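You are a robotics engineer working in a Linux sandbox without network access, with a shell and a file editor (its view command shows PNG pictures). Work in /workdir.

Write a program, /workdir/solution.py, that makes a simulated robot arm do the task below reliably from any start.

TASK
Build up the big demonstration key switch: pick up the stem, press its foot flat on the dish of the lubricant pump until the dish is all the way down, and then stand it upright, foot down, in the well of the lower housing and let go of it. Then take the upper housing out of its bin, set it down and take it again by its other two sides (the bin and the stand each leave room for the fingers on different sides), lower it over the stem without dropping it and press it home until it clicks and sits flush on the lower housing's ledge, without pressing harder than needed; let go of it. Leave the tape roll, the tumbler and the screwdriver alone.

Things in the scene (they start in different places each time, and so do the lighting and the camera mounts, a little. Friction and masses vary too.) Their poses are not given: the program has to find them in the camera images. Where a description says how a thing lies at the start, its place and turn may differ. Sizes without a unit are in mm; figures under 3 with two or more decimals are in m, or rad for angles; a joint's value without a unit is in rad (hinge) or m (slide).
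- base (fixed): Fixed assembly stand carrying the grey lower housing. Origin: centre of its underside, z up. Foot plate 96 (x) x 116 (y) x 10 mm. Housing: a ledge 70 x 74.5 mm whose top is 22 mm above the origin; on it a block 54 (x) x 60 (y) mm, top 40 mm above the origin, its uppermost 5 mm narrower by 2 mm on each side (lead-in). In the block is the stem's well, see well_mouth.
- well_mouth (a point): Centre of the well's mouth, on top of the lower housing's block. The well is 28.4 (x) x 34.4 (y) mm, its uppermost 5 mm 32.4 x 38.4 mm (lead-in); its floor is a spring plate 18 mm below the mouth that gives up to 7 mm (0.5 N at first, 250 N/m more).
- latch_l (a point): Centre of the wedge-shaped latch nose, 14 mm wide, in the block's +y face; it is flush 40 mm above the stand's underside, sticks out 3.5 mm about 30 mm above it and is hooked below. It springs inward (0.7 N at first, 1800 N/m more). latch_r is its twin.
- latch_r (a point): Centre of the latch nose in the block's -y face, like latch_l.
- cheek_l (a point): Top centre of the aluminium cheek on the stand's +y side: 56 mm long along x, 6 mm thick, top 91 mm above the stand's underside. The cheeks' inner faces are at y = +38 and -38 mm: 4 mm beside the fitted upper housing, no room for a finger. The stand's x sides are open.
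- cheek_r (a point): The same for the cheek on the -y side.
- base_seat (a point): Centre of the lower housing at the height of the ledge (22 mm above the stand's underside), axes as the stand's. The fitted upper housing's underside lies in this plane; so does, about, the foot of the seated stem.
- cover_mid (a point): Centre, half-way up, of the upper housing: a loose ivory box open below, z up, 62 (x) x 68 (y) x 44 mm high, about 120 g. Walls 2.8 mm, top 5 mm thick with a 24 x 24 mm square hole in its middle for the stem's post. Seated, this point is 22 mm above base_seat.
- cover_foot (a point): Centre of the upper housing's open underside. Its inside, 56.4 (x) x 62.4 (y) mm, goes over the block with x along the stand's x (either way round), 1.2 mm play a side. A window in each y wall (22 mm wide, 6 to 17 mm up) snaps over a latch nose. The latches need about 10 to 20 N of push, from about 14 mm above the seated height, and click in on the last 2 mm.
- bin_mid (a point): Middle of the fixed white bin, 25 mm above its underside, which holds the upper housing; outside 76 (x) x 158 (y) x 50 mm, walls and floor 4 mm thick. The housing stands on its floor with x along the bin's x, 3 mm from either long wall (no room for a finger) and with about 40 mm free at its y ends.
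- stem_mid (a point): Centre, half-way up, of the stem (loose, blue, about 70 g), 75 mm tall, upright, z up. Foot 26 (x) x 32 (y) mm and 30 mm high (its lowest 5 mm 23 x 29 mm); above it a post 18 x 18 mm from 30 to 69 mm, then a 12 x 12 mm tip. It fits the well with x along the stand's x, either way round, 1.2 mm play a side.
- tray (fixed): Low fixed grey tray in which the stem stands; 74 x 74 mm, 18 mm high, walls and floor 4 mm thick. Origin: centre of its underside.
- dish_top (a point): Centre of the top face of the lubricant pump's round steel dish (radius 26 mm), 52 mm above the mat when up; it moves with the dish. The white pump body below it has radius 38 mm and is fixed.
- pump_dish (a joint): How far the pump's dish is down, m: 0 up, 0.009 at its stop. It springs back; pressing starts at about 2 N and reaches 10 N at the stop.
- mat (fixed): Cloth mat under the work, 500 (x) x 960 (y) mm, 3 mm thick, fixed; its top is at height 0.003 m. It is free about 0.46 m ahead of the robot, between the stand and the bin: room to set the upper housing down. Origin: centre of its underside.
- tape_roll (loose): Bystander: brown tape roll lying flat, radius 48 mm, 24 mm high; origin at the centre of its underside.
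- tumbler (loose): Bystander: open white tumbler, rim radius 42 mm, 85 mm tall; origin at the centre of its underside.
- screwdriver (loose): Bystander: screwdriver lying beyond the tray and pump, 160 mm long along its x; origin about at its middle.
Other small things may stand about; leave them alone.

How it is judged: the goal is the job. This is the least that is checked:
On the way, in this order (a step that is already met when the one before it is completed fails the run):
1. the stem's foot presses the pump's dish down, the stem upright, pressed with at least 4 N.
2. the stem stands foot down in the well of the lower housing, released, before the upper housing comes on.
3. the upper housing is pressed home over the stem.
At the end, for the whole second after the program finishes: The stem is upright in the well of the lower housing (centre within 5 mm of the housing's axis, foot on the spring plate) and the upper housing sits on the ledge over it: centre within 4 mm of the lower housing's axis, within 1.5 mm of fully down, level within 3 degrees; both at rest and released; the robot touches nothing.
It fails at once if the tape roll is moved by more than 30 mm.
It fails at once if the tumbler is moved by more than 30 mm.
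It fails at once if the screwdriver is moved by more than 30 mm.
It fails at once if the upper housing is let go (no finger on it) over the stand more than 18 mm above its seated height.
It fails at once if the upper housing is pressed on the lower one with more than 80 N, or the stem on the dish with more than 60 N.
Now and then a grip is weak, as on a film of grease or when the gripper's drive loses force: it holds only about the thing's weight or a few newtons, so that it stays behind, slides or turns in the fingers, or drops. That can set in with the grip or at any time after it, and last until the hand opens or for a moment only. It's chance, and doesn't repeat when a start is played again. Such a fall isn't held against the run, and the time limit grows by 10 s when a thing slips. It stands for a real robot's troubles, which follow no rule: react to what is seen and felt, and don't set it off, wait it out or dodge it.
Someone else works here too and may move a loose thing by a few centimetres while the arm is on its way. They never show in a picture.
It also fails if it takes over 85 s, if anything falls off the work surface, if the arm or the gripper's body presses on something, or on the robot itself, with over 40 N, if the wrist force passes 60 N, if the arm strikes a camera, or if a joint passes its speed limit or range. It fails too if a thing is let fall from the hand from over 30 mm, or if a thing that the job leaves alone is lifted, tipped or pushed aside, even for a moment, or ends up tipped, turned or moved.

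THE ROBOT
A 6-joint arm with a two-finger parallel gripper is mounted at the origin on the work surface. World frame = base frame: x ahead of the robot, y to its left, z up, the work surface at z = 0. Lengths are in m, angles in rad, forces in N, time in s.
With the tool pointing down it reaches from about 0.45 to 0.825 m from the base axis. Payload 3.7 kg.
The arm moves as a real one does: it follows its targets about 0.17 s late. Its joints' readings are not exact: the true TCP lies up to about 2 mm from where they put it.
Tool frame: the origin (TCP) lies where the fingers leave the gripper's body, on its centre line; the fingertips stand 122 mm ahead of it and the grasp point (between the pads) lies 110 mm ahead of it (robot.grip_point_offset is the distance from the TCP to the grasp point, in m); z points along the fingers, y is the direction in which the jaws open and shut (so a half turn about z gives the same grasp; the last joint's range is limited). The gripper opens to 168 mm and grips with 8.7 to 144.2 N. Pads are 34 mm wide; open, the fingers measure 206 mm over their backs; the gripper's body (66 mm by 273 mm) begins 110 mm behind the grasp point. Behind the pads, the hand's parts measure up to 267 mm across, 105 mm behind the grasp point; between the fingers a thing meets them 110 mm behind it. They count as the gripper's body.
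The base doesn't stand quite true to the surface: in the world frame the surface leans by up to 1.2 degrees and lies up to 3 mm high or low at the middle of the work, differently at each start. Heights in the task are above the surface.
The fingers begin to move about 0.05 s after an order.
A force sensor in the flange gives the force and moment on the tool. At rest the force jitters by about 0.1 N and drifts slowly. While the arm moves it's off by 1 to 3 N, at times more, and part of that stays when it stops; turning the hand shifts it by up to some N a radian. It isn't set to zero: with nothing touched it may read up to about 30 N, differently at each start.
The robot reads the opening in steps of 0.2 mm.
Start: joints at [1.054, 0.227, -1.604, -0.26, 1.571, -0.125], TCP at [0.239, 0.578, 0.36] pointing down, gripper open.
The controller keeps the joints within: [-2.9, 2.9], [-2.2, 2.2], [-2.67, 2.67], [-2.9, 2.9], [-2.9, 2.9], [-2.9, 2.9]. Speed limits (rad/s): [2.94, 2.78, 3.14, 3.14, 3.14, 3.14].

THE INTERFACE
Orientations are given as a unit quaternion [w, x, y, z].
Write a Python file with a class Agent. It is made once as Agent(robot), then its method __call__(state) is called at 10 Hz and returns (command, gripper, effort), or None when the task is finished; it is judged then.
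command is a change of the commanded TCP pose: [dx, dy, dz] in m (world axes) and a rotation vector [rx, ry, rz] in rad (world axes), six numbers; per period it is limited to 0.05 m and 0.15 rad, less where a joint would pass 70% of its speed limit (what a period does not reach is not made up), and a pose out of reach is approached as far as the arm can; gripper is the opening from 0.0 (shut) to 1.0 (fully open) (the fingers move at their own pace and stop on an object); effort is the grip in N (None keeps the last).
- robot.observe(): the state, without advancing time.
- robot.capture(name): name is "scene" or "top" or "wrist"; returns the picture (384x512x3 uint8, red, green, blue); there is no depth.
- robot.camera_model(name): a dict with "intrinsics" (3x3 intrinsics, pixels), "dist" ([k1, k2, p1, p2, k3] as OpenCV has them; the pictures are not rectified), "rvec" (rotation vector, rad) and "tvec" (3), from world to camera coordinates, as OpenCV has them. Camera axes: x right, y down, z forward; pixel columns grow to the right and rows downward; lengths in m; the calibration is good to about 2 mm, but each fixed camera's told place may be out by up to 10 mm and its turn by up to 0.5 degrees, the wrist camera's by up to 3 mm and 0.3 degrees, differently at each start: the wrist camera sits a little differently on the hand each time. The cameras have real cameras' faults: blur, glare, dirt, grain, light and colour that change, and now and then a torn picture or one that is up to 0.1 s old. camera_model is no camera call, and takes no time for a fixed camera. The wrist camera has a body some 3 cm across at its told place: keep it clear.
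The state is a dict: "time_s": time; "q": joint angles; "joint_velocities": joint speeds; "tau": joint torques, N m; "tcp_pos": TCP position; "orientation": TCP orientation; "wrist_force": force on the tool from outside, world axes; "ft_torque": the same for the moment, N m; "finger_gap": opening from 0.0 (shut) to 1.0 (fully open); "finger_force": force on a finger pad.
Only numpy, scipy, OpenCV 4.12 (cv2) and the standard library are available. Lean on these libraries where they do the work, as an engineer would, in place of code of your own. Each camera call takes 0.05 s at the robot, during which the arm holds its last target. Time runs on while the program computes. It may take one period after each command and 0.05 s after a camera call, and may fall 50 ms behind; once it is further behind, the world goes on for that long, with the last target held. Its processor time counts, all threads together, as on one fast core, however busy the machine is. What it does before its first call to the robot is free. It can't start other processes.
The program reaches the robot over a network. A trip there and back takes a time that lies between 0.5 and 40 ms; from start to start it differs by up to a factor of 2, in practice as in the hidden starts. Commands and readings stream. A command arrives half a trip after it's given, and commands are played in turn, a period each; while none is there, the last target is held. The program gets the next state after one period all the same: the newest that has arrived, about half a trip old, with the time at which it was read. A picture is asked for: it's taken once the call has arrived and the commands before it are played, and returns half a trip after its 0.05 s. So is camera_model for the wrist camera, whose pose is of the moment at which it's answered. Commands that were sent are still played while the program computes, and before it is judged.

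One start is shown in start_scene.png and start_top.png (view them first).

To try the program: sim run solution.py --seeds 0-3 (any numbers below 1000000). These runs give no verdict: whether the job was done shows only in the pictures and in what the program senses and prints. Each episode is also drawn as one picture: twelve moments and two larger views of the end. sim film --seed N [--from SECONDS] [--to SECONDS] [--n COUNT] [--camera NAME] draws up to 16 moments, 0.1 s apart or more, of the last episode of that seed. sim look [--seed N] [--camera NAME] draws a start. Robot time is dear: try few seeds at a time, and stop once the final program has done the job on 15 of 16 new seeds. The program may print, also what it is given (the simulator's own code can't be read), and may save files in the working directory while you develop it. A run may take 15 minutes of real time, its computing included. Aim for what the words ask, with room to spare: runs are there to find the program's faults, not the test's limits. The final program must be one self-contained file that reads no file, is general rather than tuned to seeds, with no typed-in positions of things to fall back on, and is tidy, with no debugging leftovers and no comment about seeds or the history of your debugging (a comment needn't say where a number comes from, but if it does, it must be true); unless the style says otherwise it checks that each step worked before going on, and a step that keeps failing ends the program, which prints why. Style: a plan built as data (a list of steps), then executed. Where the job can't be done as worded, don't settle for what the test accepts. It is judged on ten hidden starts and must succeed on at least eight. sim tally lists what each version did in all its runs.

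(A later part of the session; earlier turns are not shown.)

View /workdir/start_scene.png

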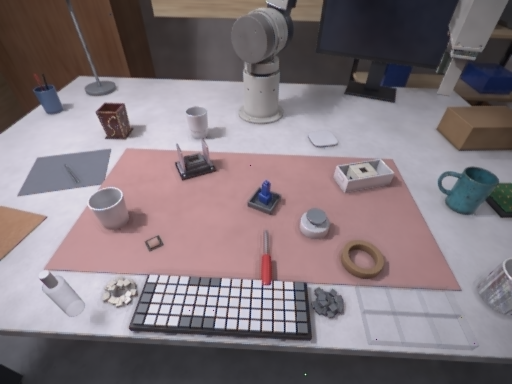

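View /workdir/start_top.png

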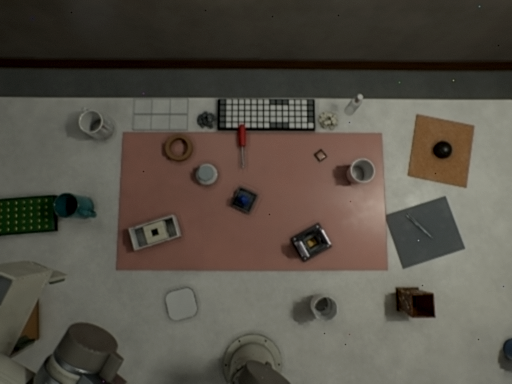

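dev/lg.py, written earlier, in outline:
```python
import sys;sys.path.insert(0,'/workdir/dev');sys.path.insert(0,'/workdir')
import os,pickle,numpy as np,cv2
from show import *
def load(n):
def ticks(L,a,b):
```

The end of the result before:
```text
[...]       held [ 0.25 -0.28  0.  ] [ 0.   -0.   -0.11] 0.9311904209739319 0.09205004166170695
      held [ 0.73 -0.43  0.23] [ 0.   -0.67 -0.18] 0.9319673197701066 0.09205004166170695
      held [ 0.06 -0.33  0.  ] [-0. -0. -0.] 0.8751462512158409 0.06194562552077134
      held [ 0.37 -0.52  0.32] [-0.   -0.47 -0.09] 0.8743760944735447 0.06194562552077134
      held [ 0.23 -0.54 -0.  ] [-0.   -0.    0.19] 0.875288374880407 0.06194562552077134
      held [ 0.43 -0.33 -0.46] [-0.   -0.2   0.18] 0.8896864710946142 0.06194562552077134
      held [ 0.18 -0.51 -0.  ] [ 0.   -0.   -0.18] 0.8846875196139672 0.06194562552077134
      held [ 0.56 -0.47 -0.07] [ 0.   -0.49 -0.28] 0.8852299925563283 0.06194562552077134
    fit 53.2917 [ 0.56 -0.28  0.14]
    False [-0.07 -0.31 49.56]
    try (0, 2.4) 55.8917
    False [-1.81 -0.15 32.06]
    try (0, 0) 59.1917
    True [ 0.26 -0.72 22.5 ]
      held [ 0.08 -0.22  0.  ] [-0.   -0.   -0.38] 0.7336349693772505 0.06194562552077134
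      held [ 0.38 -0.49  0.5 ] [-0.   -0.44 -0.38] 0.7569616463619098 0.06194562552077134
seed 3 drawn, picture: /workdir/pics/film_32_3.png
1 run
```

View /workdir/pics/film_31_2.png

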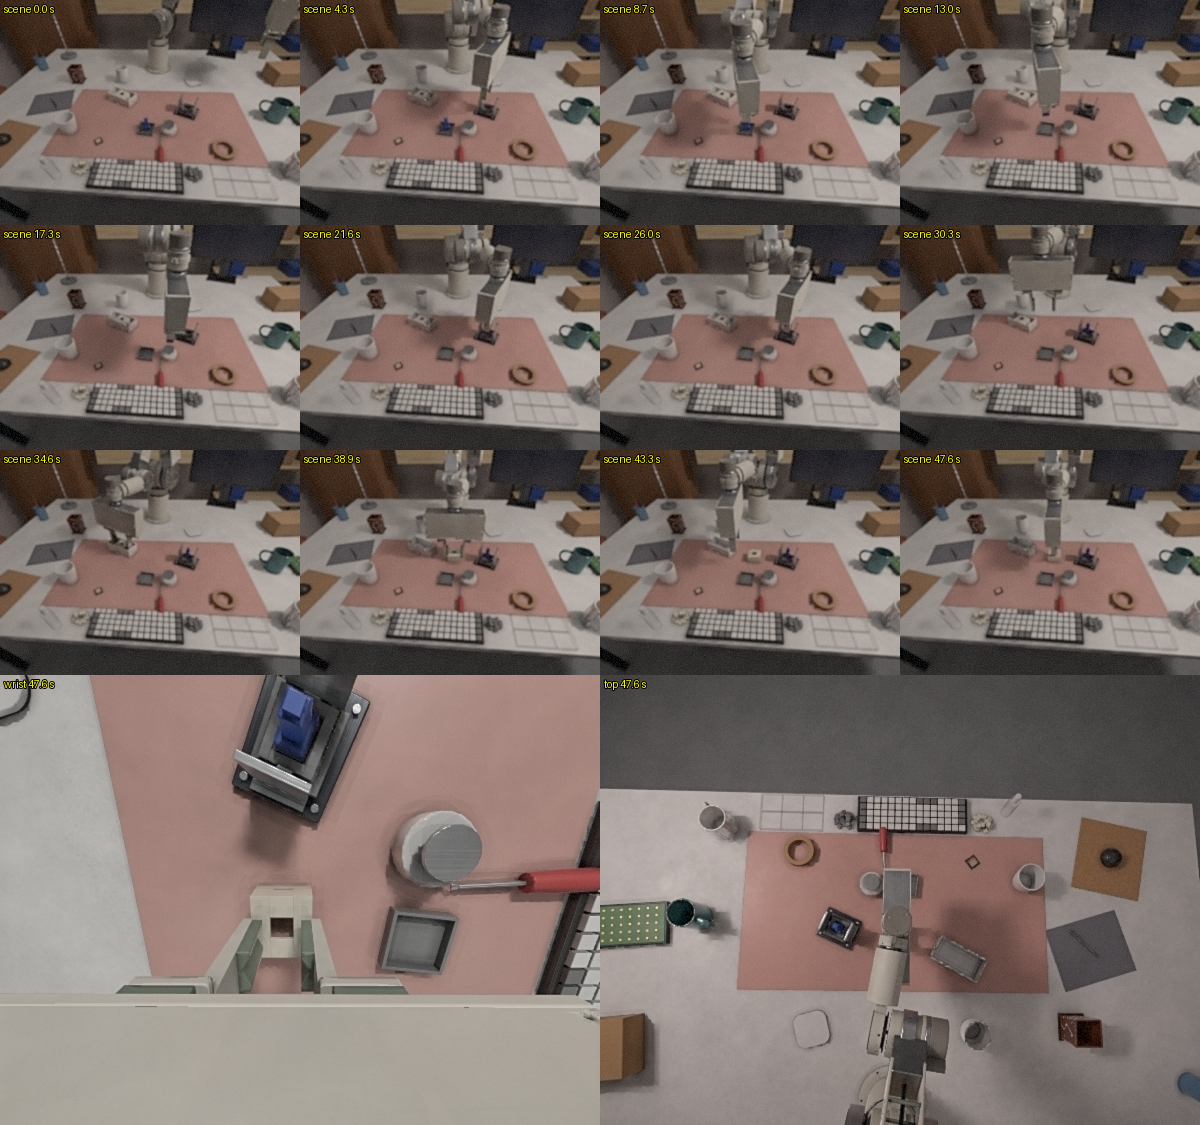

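```bash
cd /workdir; python3 -c "
import sys;sys.path.insert(0,'dev')
from lg import *
L=load('97968');ticks(L,22.9,23.9);print();ticks(L,25.4,27);print();ticks(L,28.5,30.4);print();ticks(L,54,64);fits(L)
from scipy.optimize import least_squares
from scipy.spatial.transform import Rotation as R
T=[t[0] for t in L['ticks']][::3];Q=np.array([t['q'] for t in T]);P=np.array([t['tcp_pos'] for t in T]);Z=R.from_quat([t['orientation'] for t in T],scalar_first=True).as_matrix()[:,:,2]
def fk(x):
    a,b,c=Q[:,1],Q[:,1]-Q[:,2],Q[:,1]-Q[:,2]+Q[:,3]
    r=x[0]*np.sin(a)+x[1]*np.sin(b)+x[2]*np.sin(c);z=x[3]+x[0]*np.cos(a)+x[1]*np.cos(b)+x[2]*np.cos(c)
    return np.c_[r*np.cos(Q[:,0])-x[4]*np.sin(Q[:,0]),r*np.sin(Q[:,0])+x[4]*np.cos(Q[:,0]),z]+x[5]*Z
s=least_squares(lambda x:(fk(x)-P).ravel(),[.4,.4,.1,.2,.07,.25]);print(s.x*1e3,abs(s.fun).max())
for t in T[-30::3]:print(t['q'],t['wrist_force'])
"
```

View /workdir/m.png

```text
22.93 [ 562.71 -279.19  195.47] [-0.02  0.17  3.03] [ 0.38 -0.03  0.79] [-4.5  -5.88  4.72] gap 17.8 ff 49.9
23.03 [ 562.71 -279.19  194.28] [0.01 0.34 3.02] [ 0.62 -0.16  0.7 ] [-5.63 -5.2   4.41] gap 17.8 ff 49.9
23.13 [ 562.71 -279.19  193.08] [0.01 0.39 2.99] [0.13 0.14 0.54] [-4.6  -5.11  3.96] gap 17.8 ff 49.9
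23.23 [ 562.71 -279.19  191.89] [0.02 0.38 2.97] [0.43 0.75 0.7 ] [-4.41 -5.02  4.27] gap 17.8 ff 49.9
23.33 [ 562.71 -279.19  190.7 ] [0.03 0.37 2.96] [ 0.79 -0.38  0.54] [-5.34 -5.89  4.59] gap 17.8 ff 49.9
23.43 [ 562.71 -279.2   189.51] [0.06 0.36 2.96] [ 0.47 -0.08  0.1 ] [-4.93 -5.01  4.3 ] gap 17.8 ff 49.9
23.53 [ 562.71 -279.2   188.32] [0.08 0.35 2.95] [0.05 0.11 0.23] [-4.21 -4.42  4.04] gap 17.8 ff 49.9
23.63 [ 562.71 -279.2   187.12] [0.1  0.33 2.96] [0.29 0.01 0.57] [-5.09 -5.36  4.89] gap 17.8 ff 49.9
23.73 [ 562.71 -279.2   189.56] [0.46 0.12 0.  ] [-5.86  6.2  16.25] [155.91 177.52  -1.67] gap 17.8 ff 49.9
23.83 [ 562.71 -279.19  194.56] [ 0.91 -0.01 -5.18] [-8.31  8.93 22.45] [231.66 237.66   0.43] gap 17.8 ff 50.0

25.43 [ 565.09 -276.38  196.66] [0.05 0.   3.09] [-0.02  0.29  0.83] [-5.05 -3.98  3.7 ] gap 17.8 ff 50.0
25.53 [ 565.09 -276.38  195.47] [-0.06  0.1   3.07] [ 0.23 -0.09  0.21] [-5.1  -4.75  3.77] gap 17.8 ff 50.0
25.63 [ 565.09 -276.39  194.28] [-0.12  0.15  3.04] [ 0.37 -0.26  0.44] [-5.72 -4.89  4.19] gap 17.8 ff 50.0
25.73 [ 565.09 -276.39  193.08] [-0.15  0.17  3.  ] [-0.33  0.1   0.67] [-4.86 -4.17  4.02] gap 17.8 ff 50.0
25.83 [ 565.09 -276.39  191.89] [-0.15  0.17  2.97] [0.28 0.01 0.86] [-5.46 -5.22  4.62] gap 17.8 ff 50.0
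25.93 [ 565.09 -276.39  190.7 ] [-0.13  0.16  2.96] [ 0.31 -0.14  0.68] [-5.28 -4.47  4.09] gap 17.8 ff 50.0
26.03 [ 565.09 -276.39  189.51] [-0.1   0.14  2.96] [-0.1  -0.01  0.26] [-4.5  -3.79  4.05] gap 17.8 ff 50.0
26.13 [ 565.09 -276.39  188.31] [-0.07  0.12  2.96] [0.31 1.   0.59] [-4.17 -4.92  3.77] gap 17.8 ff 50.0
26.23 [ 565.09 -276.39  187.12] [-0.04  0.11  2.96] [0.1  0.7  0.47] [-4.57 -3.81  4.46] gap 17.8 ff 50.0
26.33 [ 565.09 -276.39  185.93] [-0.02  0.09  2.96] [0.32 0.11 0.27] [-4.62 -4.12  3.75] gap 17.8 ff 50.0
26.43 [ 565.09 -276.4   184.74] [0.   0.08 2.96] [0.41 0.12 0.69] [-5.48 -5.35  3.99] gap 17.8 ff 50.0
26.53 [ 565.09 -276.4   183.54] [0.01 0.07 2.96] [0.06 0.37 0.36] [-3.94 -4.98  4.25] gap 17.8 ff 50.0
26.63 [ 565.09 -276.4   182.35] [0.02 0.06 2.96] [0.27 0.37 0.36] [-4.76 -5.61  4.17] gap 17.8 ff 50.0
26.73 [ 565.09 -276.4   185.  ] [ 0.47 -0.25  0.  ] [-3.43  1.19 13.29] [45.59 83.48  4.96] gap 17.8 ff 50.0
26.83 [ 565.09 -276.39  190.  ] [ 0.76 -0.57 -5.12] [-14.99   8.7   30.35] [251.16 430.01  11.63] gap 17.8 ff 50.0
26.93 [ 565.09 -276.38  195.  ] [  0.74  -0.6  -10.13] [-12.66   6.89  25.41] [214.29 367.98   7.9 ] gap 17.8 ff 50.0

28.53 [ 562.5  -276.6   194.27] [-0.05 -0.05  2.94] [-0.07  0.52  0.96] [-4.99 -4.6   4.26] gap 17.8 ff 50.0
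28.63 [ 562.5  -276.6   193.08] [-0.02 -0.06  2.94] [-0.18  0.46  0.62] [-4.97 -5.28  4.15] gap 17.8 ff 50.0
28.73 [ 562.5  -276.6   191.89] [-0.01 -0.07  2.95] [0.09 0.44 1.19] [-4.93 -5.02  4.38] gap 17.8 ff 50.0
28.83 [ 562.5 -276.6  190.7] [-0.01 -0.07  2.95] [-0.32  0.86  0.85] [-4.17 -5.04  4.53] gap 17.8 ff 50.0
28.93 [ 562.5  -276.6   189.51] [-0.01 -0.07  2.96] [-0.26  0.45  0.77] [-4.26 -4.74  4.42] gap 17.8 ff 50.0
29.03 [ 562.5  -276.61  188.31] [-0.01 -0.07  2.96] [-0.05  0.06  1.25] [-4.91 -4.68  4.32] gap 17.8 ff 50.0
29.13 [ 562.5  -276.61  187.12] [-0.01 -0.07  2.96] [-0.47  0.64  1.18] [-4.79 -4.53  3.37] gap 17.8 ff 50.0
29.23 [ 562.5  -276.61  185.93] [-0.02 -0.06  2.96] [-0.48  0.51  1.14] [-5.17 -3.99  3.98] gap 17.8 ff 50.0
29.33 [ 562.5  -276.61  184.74] [-0.02 -0.06  2.96] [-0.5  -0.09  1.81] [-5.56 -4.36  4.21] gap 17.8 ff 50.0
29.43 [ 562.5  -276.61  183.54] [-0.02 -0.05  2.96] [0.18 0.71 1.74] [-4.44 -4.43  4.2 ] gap 17.8 ff 50.0
29.53 [ 562.5  -276.61  182.35] [-0.02 -0.05  2.96] [-0.35  0.45  1.4 ] [-5.25 -4.65  4.61] gap 17.8 ff 50.0
29.63 [ 562.5  -276.61  181.16] [-0.02 -0.05  2.96] [0.27 0.78 1.1 ] [-4.4  -5.41  4.56] gap 17.8 ff 50.0
29.73 [ 562.5  -276.61  179.97] [-0.03 -0.05  2.96] [0.08 0.83 1.49] [-5.31 -5.08  4.08] gap 17.8 ff 50.0
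29.83 [ 562.5  -276.62  178.77] [-0.03 -0.05  2.96] [-0.11  0.69  1.28] [-5.14 -4.76  3.71] gap 17.8 ff 50.0
29.93 [ 562.5  -276.62  177.58] [-0.03 -0.05  2.96] [0.51 0.41 1.83] [-5.52 -5.58  4.68] gap 17.8 ff 50.0
30.03 [ 562.51 -276.62  176.39] [-0.03 -0.05  2.96] [0.25 0.92 2.09] [-5.2  -5.32  4.15] gap 17.8 ff 50.0
30.13 [ 562.51 -276.62  175.2 ] [-0.03 -0.05  2.96] [0.16 0.27 1.65] [-5.24 -4.44  4.65] gap 17.8 ff 50.0
30.23 [ 562.51 -276.62  175.2 ] [0.01 0.02 1.77] [-0.45  0.23  2.03] [-8.22 -2.16  3.89] gap 17.8 ff 50.0
30.33 [ 562.51 -276.62  175.2 ] [0.08 0.08 0.64] [-0.37 -0.14  1.71] [-5.56 -3.96  4.07] gap 18.3 ff 0.0

54.09 [ 563.15 -276.73  220.94] [-0.21 -0.11  8.58] [-0.02 -0.03  0.76] [-5.52 -4.36  4.43] gap 61.9 ff 49.9
54.19 [ 563.15 -276.73  217.94] [-0.09  0.17  8.55] [0.17 0.22 0.85] [-5.68 -4.76  3.98] gap 61.9 ff 49.9
54.29 [ 563.16 -276.74  214.94] [0.01 0.33 8.55] [ 0.66 -0.68  0.65] [-5.36 -5.31  4.59] gap 61.9 ff 49.9
54.39 [ 563.16 -276.74  211.94] [0.05 0.38 8.54] [0.71 0.09 0.2 ] [-5.16 -4.58  4.12] gap 61.9 ff 49.9
54.49 [ 563.16 -276.75  208.94] [0.08 0.37 8.56] [-0.25 -0.07  0.43] [-5.44 -4.94  4.28] gap 61.9 ff 49.9
54.59 [ 563.16 -276.75  205.94] [0.1  0.36 8.56] [-0.33 -0.21  0.87] [-5.53 -5.27  3.71] gap 61.9 ff 49.9
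54.69 [ 563.16 -276.75  202.94] [0.12 0.35 8.56] [ 0.26  0.14 -0.14] [-4.8  -5.21  3.3 ] gap 61.9 ff 49.9
54.79 [ 563.17 -276.76  199.94] [0.13 0.34 8.56] [0.15 0.95 0.24] [-5.5  -4.62  3.66] gap 61.9 ff 49.9
54.89 [ 563.17 -276.76  196.94] [0.14 0.34 8.56] [-0.68 -0.02  0.39] [-4.53 -4.36  4.51] gap 61.9 ff 49.9
54.99 [ 563.17 -276.77  193.94] [0.15 0.34 8.56] [ 0.06 -0.09  0.22] [-5.34 -4.83  3.74] gap 61.9 ff 49.9
55.09 [ 563.17 -276.77  190.94] [0.16 0.34 8.57] [-0.34  0.67 -0.31] [-4.72 -4.76  4.43] gap 61.9 ff 49.9
55.19 [ 563.17 -276.77  187.94] [0.14 0.3  8.56] [ 0.66  0.09 -0.44] [-4.01 -5.58  4.45] gap 61.9 ff 49.9
55.29 [ 563.18 -276.78  184.94] [0.05 0.11 8.56] [ 0.06 -0.3   0.27] [-6.18 -4.68  3.84] gap 61.9 ff 49.9
55.39 [ 563.18 -276.78  181.94] [-0.05 -0.09  8.56] [-0.07  0.01  0.17] [-5.75 -4.26  4.16] gap 61.9 ff 49.9
55.49 [ 560.79 -276.98  181.94] [ 2.28 -0.02  5.57] [-0.55 -0.3  -0.31] [-5.5  -3.92  3.19] gap 61.9 ff 49.9
55.59 [ 560.79 -276.98  181.94] [ 2.23 -0.07  2.56] [ 0.11  0.05 -0.09] [-6.17 -8.04  3.58] gap 61.9 ff 49.9
55.69 [ 560.79 -276.98  181.94] [ 1.25  0.05 -0.03] [-0.02 -0.22 -0.22] [-4.65 -5.51  3.93] gap 61.9 ff 49.9
55.79 [ 560.79 -276.98  181.94] [ 0.04 -0.07 -0.98] [-0.56 -0.5  -0.34] [-4.95 -1.47  3.75] gap 61.9 ff 49.9
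55.89 [ 560.79 -276.98  181.36] [-0.19 -0.29 -0.08] [0. 0. 0.] [-6.5  -4.25  4.42] gap 61.9 ff 49.9
55.99 [ 560.79 -276.98  180.77] [-0.11 -0.36  0.93] [ 0.4  -0.23 -0.08] [-4.65 -5.23  3.75] gap 61.9 ff 49.9
56.09 [ 560.79 -276.98  180.19] [-0.08 -0.38  1.61] [ 0.03 -0.31 -0.27] [-5.32 -4.22  4.67] gap 61.9 ff 49.9
56.19 [ 560.79 -276.98  179.61] [-0.01 -0.43  2.28] [ 0.06 -0.44 -0.25] [-4.56 -4.44  3.58] gap 61.9 ff 49.9
56.29 [ 560.79 -276.98  179.02] [ 0.   -0.44  2.4 ] [-0.07 -0.74 -0.82] [-5.19 -4.53  4.17] gap 61.9 ff 49.9
56.39 [ 560.79 -276.99  178.44] [-0.12 -0.35  1.98] [ 0.43 -0.5  -0.42] [-4.61 -4.95  4.04] gap 61.9 ff 49.9
56.49 [ 560.79 -276.99  177.86] [-0.22 -0.29  1.65] [ 0.25 -0.76 -0.6 ] [-5.94 -4.92  4.72] gap 61.9 ff 49.9
56.59 [ 560.79 -276.99  177.27] [-0.25 -0.26  1.57] [ 0.27 -0.11 -0.42] [-4.73 -5.02  3.83] gap 61.9 ff 49.9
56.69 [ 560.79 -276.99  176.69] [-0.21 -0.18  1.58] [ 0.41 -0.66 -0.44] [-5.1  -5.33  3.95] gap 61.9 ff 49.9
56.79 [ 560.79 -276.99  176.11] [-0.1   0.01  1.57] [ 0.28 -0.43 -0.56] [-4.98 -4.65  4.08] gap 61.9 ff 49.9
56.89 [ 560.79 -276.99  175.52] [0.   0.18 1.56] [ 0.06 -0.65 -0.39] [-5.22 -4.56  3.8 ] gap 61.9 ff 49.9
56.99 [ 560.79 -276.99  174.94] [0.06 0.27 1.54] [-0.08 -0.73 -0.04] [-6.14 -4.8   3.7 ] gap 61.9 ff 49.9
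57.09 [ 560.79 -276.99  174.36] [0.09 0.29 1.53] [ 0.   -0.69 -0.49] [-3.42 -4.83  4.69] gap 61.9 ff 49.9
57.19 [ 560.79 -276.99  173.77] [0.14 0.33 1.55] [-0.22  0.1   0.68] [18.97 -0.99  4.8 ] gap 61.9 ff 49.9
57.29 [ 560.79 -276.99  173.19] [0.17 0.33 1.58] [0.14 1.05 0.36] [28.21 -0.94  4.71] gap 61.9 ff 49.9
57.39 [ 560.79 -276.99  172.61] [0.19 0.34 1.59] [-0.06  1.08  0.88] [38.27 -0.93  4.54] gap 61.9 ff 49.9
57.49 [ 560.79 -276.99  172.02] [0.2  0.33 1.6 ] [-0.01  0.73  1.65] [37.95  2.56  5.25] gap 61.9 ff 49.9
57.59 [ 560.79 -276.99  171.44] [0.34 0.24 1.89] [-3.54  2.59  8.33] [88.27 86.19 12.18] gap 61.9 ff 50.0
57.69 [ 560.79 -277.    170.86] [0.5  0.15 2.3 ] [0.49 0.34 3.27] [ 55.03 -23.48   4.38] gap 61.9 ff 49.9
57.79 [ 560.79 -277.    170.27] [0.63 0.25 2.28] [2.6  1.44 4.37] [ 51.02 -79.42  -0.2 ] gap 61.9 ff 49.9
57.89 [ 560.79 -277.    169.69] [0.64 0.26 2.22] [4.09 1.23 5.38] [  52.17 -118.44   -3.21] gap 61.9 ff 50.0
57.99 [ 560.79 -277.    169.11] [0.62 0.28 2.28] [5.51 1.42 6.26] [  53.63 -157.05   -5.81] gap 61.9 ff 50.0
58.09 [ 560.8  -277.    168.52] [0.59 0.26 2.4 ] [5.04 1.12 6.7 ] [  60.05 -159.91   -6.89] gap 61.9 ff 50.0
58.19 [ 560.8  -277.    167.94] [0.55 0.2  2.53] [4.87 1.67 7.66] [  66.65 -163.61   -6.96] gap 61.9 ff 50.0
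58.29 [ 560.8  -277.    167.94] [0.52 0.16 2.06] [5.25 1.93 8.18] [  71.34 -168.75   -8.26] gap 61.9 ff 50.0
58.39 [ 560.8  -277.    167.94] [0.49 0.11 1.58] [5.27 2.1  9.01] [  75.95 -173.63   -8.37] gap 61.9 ff 50.0
58.49 [ 561.41 -276.94  171.57] [-0.14  0.04 -2.39] [5.53 2.18 9.01] [  74.35 -184.02   -9.84] gap 61.9 ff 50.0
58.59 [ 562.56 -276.84  178.31] [-1.29 -0.07 -9.22] [5.68 1.82 8.55] [  69.64 -189.82  -11.04] gap 61.9 ff 50.0
58.69 [ 563.18 -276.78  181.94] [ -1.96   0.08 -12.73] [16.9  -2.62 -2.73] [ -66.34 -501.86  -38.76] gap 61.9 ff 50.0
58.79 [ 563.18 -276.78  181.94] [ -1.88   0.56 -10.59] [18.12 -0.28 -7.49] [ -33.81 -510.16  -19.65] gap 61.9 ff 49.9
58.89 [ 563.18 -276.78  181.94] [-2.48 -0.18 -6.51] [-0.83 -1.22 -0.65] [3.61 2.09 4.48] gap 61.9 ff 49.9
58.99 [ 563.18 -276.78  181.94] [-2.11 -0.56 -2.88] [ 0.39 -0.79  0.  ] [-5.21 -5.69  4.58] gap 61.9 ff 49.9
59.09 [ 563.18 -276.78  181.94] [-1.58 -0.71 -1.31] [ 0.61 -0.61 -0.06] [-6.4  -6.97  4.13] gap 61.9 ff 49.9
59.19 [ 563.18 -276.78  181.35] [-1.46 -0.54 -0.65] [0. 0. 0.] [-4.54 -5.68  4.44] gap 61.9 ff 49.9
59.29 [ 563.18 -276.78  180.76] [-1.31 -0.45  0.06] [ 0.08 -0.16 -0.09] [-5.34 -5.34  3.61] gap 61.9 ff 49.9
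59.39 [ 563.18 -276.79  180.17] [-1.07 -0.42  0.9 ] [-0.12 -0.23  0.09] [-5.13 -4.66  4.05] gap 61.9 ff 49.9
59.49 [ 563.18 -276.79  179.58] [-0.77 -0.33  1.69] [-0.14 -0.17  0.21] [-4.15 -3.77  3.83] gap 61.9 ff 49.9
59.59 [ 563.18 -276.79  178.99] [-0.37 -0.3   2.08] [-0.22 -0.44  0.74] [-5.65 -5.29  3.9 ] gap 61.9 ff 49.9
59.69 [ 563.18 -276.79  178.39] [-0.16 -0.16  1.81] [-0.2   0.43  0.94] [-4.37 -4.92  4.66] gap 61.9 ff 49.9
59.79 [ 563.18 -276.79  177.8 ] [-0.03 -0.05  1.54] [-0.34  0.31  0.18] [-4.13 -4.32  3.79] gap 61.9 ff 49.9
59.89 [ 563.18 -276.79  177.21] [ 0.12 -0.04  1.56] [-0.77  0.25  0.77] [-5.09 -4.87  3.41] gap 61.9 ff 49.9
59.99 [ 563.18 -276.79  176.62] [ 0.27 -0.07  1.72] [-0.33 -0.25  0.74] [-4.85 -4.58  3.72] gap 61.9 ff 49.9
60.09 [ 563.18 -276.79  176.03] [ 0.41 -0.14  1.9 ] [-0.26  0.14  0.86] [-5.29 -5.24  4.52] gap 61.9 ff 49.9
60.19 [ 563.18 -276.79  175.44] [ 0.56 -0.2   2.09] [-0.32  0.64  1.26] [11.46  3.01  4.3 ] gap 61.9 ff 49.9
60.29 [ 563.18 -276.79  174.85] [ 0.57 -0.13  2.14] [-0.56  1.03  1.02] [22.12 -6.14  3.51] gap 61.9 ff 49.9
60.39 [ 563.18 -276.79  174.26] [0.33 0.03 1.93] [-0.4   0.98  0.86] [24.06 -6.11  3.09] gap 61.9 ff 49.9
60.49 [ 563.18 -276.79  173.67] [0.12 0.18 1.75] [-0.69  0.94  1.43] [27.09 -5.48  3.91] gap 61.9 ff 49.9
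60.59 [ 563.18 -276.8   173.08] [-0.01  0.27  1.69] [-0.32  1.38  1.62] [33.43 -3.74  3.92] gap 61.9 ff 49.9
60.69 [ 563.18 -276.8   172.49] [-0.08  0.31  1.66] [-0.39  1.24  1.74] [40.45 -1.57  3.74] gap 61.9 ff 49.9
60.79 [ 563.18 -276.8   171.89] [-0.08  0.31  1.66] [-0.46  1.19  3.12] [34.95  4.7   4.28] gap 61.9 ff 49.9
60.89 [ 563.19 -276.8   171.3 ] [-0.01  0.27  1.76] [-0.58  1.28  4.  ] [36.98  6.83  5.  ] gap 61.9 ff 49.9
60.99 [ 563.19 -276.8   170.71] [0.04 0.24 1.81] [-0.84  1.71  4.75] [41.12  4.51  4.27] gap 61.9 ff 49.9
61.09 [ 563.19 -276.8   170.12] [0.07 0.22 1.82] [-0.45  1.56  6.09] [45.73  4.63  4.14] gap 61.9 ff 49.9
61.19 [ 563.19 -276.8   169.53] [0.1  0.2  1.82] [-0.88  1.33  5.96] [47.7   1.85  3.56] gap 61.9 ff 49.9
61.29 [ 563.19 -276.8   168.94] [0.11 0.17 1.84] [-0.41  1.74  6.74] [52.22 -2.87  3.83] gap 61.9 ff 49.9
61.39 [ 563.19 -276.8   168.35] [0.06 0.04 1.86] [0.11 2.05 7.41] [ 67.01 -11.     3.56] gap 61.9 ff 49.9
61.49 [ 563.19 -276.8   167.76] [ 0.02 -0.06  1.87] [-0.08  2.18  7.86] [75.65 -2.77  4.42] gap 61.9 ff 49.9
61.59 [ 563.19 -276.8   167.17] [ 0.01 -0.11  1.91] [-0.24  2.51  8.73] [80.12  5.23  4.  ] gap 61.9 ff 49.9
61.69 [ 563.19 -276.8   166.58] [ 0.04 -0.13  1.98] [-0.34  3.06  8.97] [85.44 10.14  4.71] gap 61.9 ff 50.0
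61.79 [ 563.19 -276.8   165.99] [ 0.06 -0.15  2.06] [0.56 1.74 5.07] [ 62.62 -21.05   2.78] gap 61.9 ff 49.9
61.89 [ 563.19 -276.81  165.39] [-0.2   0.05  1.54] [0.53 2.12 4.46] [ 51.43 -22.38   4.14] gap 61.9 ff 49.9
61.99 [ 563.19 -276.81  164.8 ] [-0.26 -0.    1.46] [0.72 2.15 4.98] [ 53.29 -16.34   3.27] gap 61.9 ff 49.9
62.09 [ 563.19 -276.81  164.21] [-0.3  -0.06  1.5 ] [0.04 2.16 4.78] [ 60.1  -10.18   3.49] gap 61.9 ff 49.9
62.19 [ 563.19 -276.81  163.62] [-0.3 -0.1  1.5] [0.19 2.23 5.16] [66.25 -3.88  4.55] gap 61.9 ff 49.9
62.29 [ 563.19 -276.81  163.03] [-0.29 -0.13  1.47] [-0.14  2.48  4.71] [69.26  1.33  4.52] gap 61.9 ff 49.9
62.39 [ 563.19 -276.81  162.44] [-0.26 -0.17  1.47] [-0.71  2.52  4.95] [74.1   6.75  4.58] gap 61.9 ff 49.9
62.49 [ 563.19 -276.81  161.85] [-0.22 -0.19  1.47] [-1.06  2.76  5.47] [77.33  9.56  5.  ] gap 61.9 ff 49.9
62.59 [ 563.19 -276.81  161.26] [-0.18 -0.22  1.49] [-1.09  2.77  5.39] [78.68  8.36  4.44] gap 61.9 ff 49.9
62.69 [ 563.19 -276.81  160.67] [-0.49 -0.29  1.11] [ 0.25 -0.9  -0.75] [ 13.5  -17.17   4.91] gap 61.9 ff 49.9
62.79 [ 563.19 -276.81  160.08] [-0.54 -0.32  0.96] [-3.17  2.21  4.62] [81.96 65.17 12.81] gap 61.9 ff 50.0
62.89 [ 563.19 -276.81  159.49] [-0.39 -0.37  1.39] [-8.15  5.83 11.83] [200.64 199.14  29.16] gap 61.9 ff 50.0
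62.99 [ 563.19 -276.81  158.89] [-0.19 -0.43  1.84] [-10.58   7.17  17.1 ] [250.12 250.19  28.03] gap 61.9 ff 50.0
63.09 [ 563.19 -276.81  160.56] [ 0.03 -0.54  0.  ] [-13.59   8.78  22.81] [292.58 302.05  11.72] gap 61.9 ff 50.0
63.19 [ 563.19 -276.81  160.56] [ 0.2  -0.6  -0.11] [-22.22  13.68  35.04] [414.66 537.77  -1.49] gap 61.9 ff 50.1
63.29 [ 563.19 -276.81  160.56] [ 0.2  -0.59 -0.11] [-23.06  13.16  33.72] [402.19 565.    -0.26] gap 61.9 ff 50.1
63.39 [ 563.19 -276.81  160.56] [ 0.18 -0.56 -0.05] [-10.91   6.63  19.56] [220.55 231.93  -1.59] gap 61.9 ff 50.0
63.79 [ 563.19 -276.81  160.56] [ 0.14 -0.57 -0.11] [ 0.62 -0.79  3.48] [-17.49 -18.38   3.39] gap 62.5 ff 0.0
63.89 [ 563.19 -276.81  160.56] [-0.09 -0.48 -0.4 ] [-0.6   0.03  1.95] [-5.18 -4.7   3.9 ] gap 73.9 ff 0.0
63.99 [ 563.19 -276.81  160.56] [-0.15 -0.36 -0.53] [-0.81  0.17  1.38] [-5.44 -3.84  3.74] gap 79.3 ff 0.0
[334.6  325.74 230.16 309.58  78.   191.49] 3.3306690738754696e-16
[-0.58  0.55 -1.86 -0.85  1.57  0.91] [-8.87  4.84 21.71]
[-0.58  0.55 -1.86 -0.84  1.57  0.91] [ 4.44 -3.79  0.24]
[-0.58  0.37 -1.79 -0.59  1.57  0.91] [ 4.19 -3.92 -0.01]
[-0.39  0.29 -1.78 -0.5   1.57  0.48] [ 6.13 -1.95  1.25]
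[-0.13  0.18 -1.76 -0.37  1.58 -0.12] [ 6.73 -2.34  1.11]
[-0.27  0.2  -1.71 -0.2   2.02 -0.3 ] [ 6.22 -1.82  0.4 ]
[-0.3   0.22 -1.66 -0.1   2.1  -0.35] [ 8.06 -2.9   0.89]
[-0.15  0.36 -1.32  0.23  1.63 -0.16] [ 6.99 -0.92 -1.39]
[-0.11  0.38 -1.28  0.27  1.51 -0.1 ] [ 7.17 -2.25 -0.77]
[-0.04  0.19 -1.9  -0.66  1.3  -0.06] [ 5.32 -1.42 -0.31]
```

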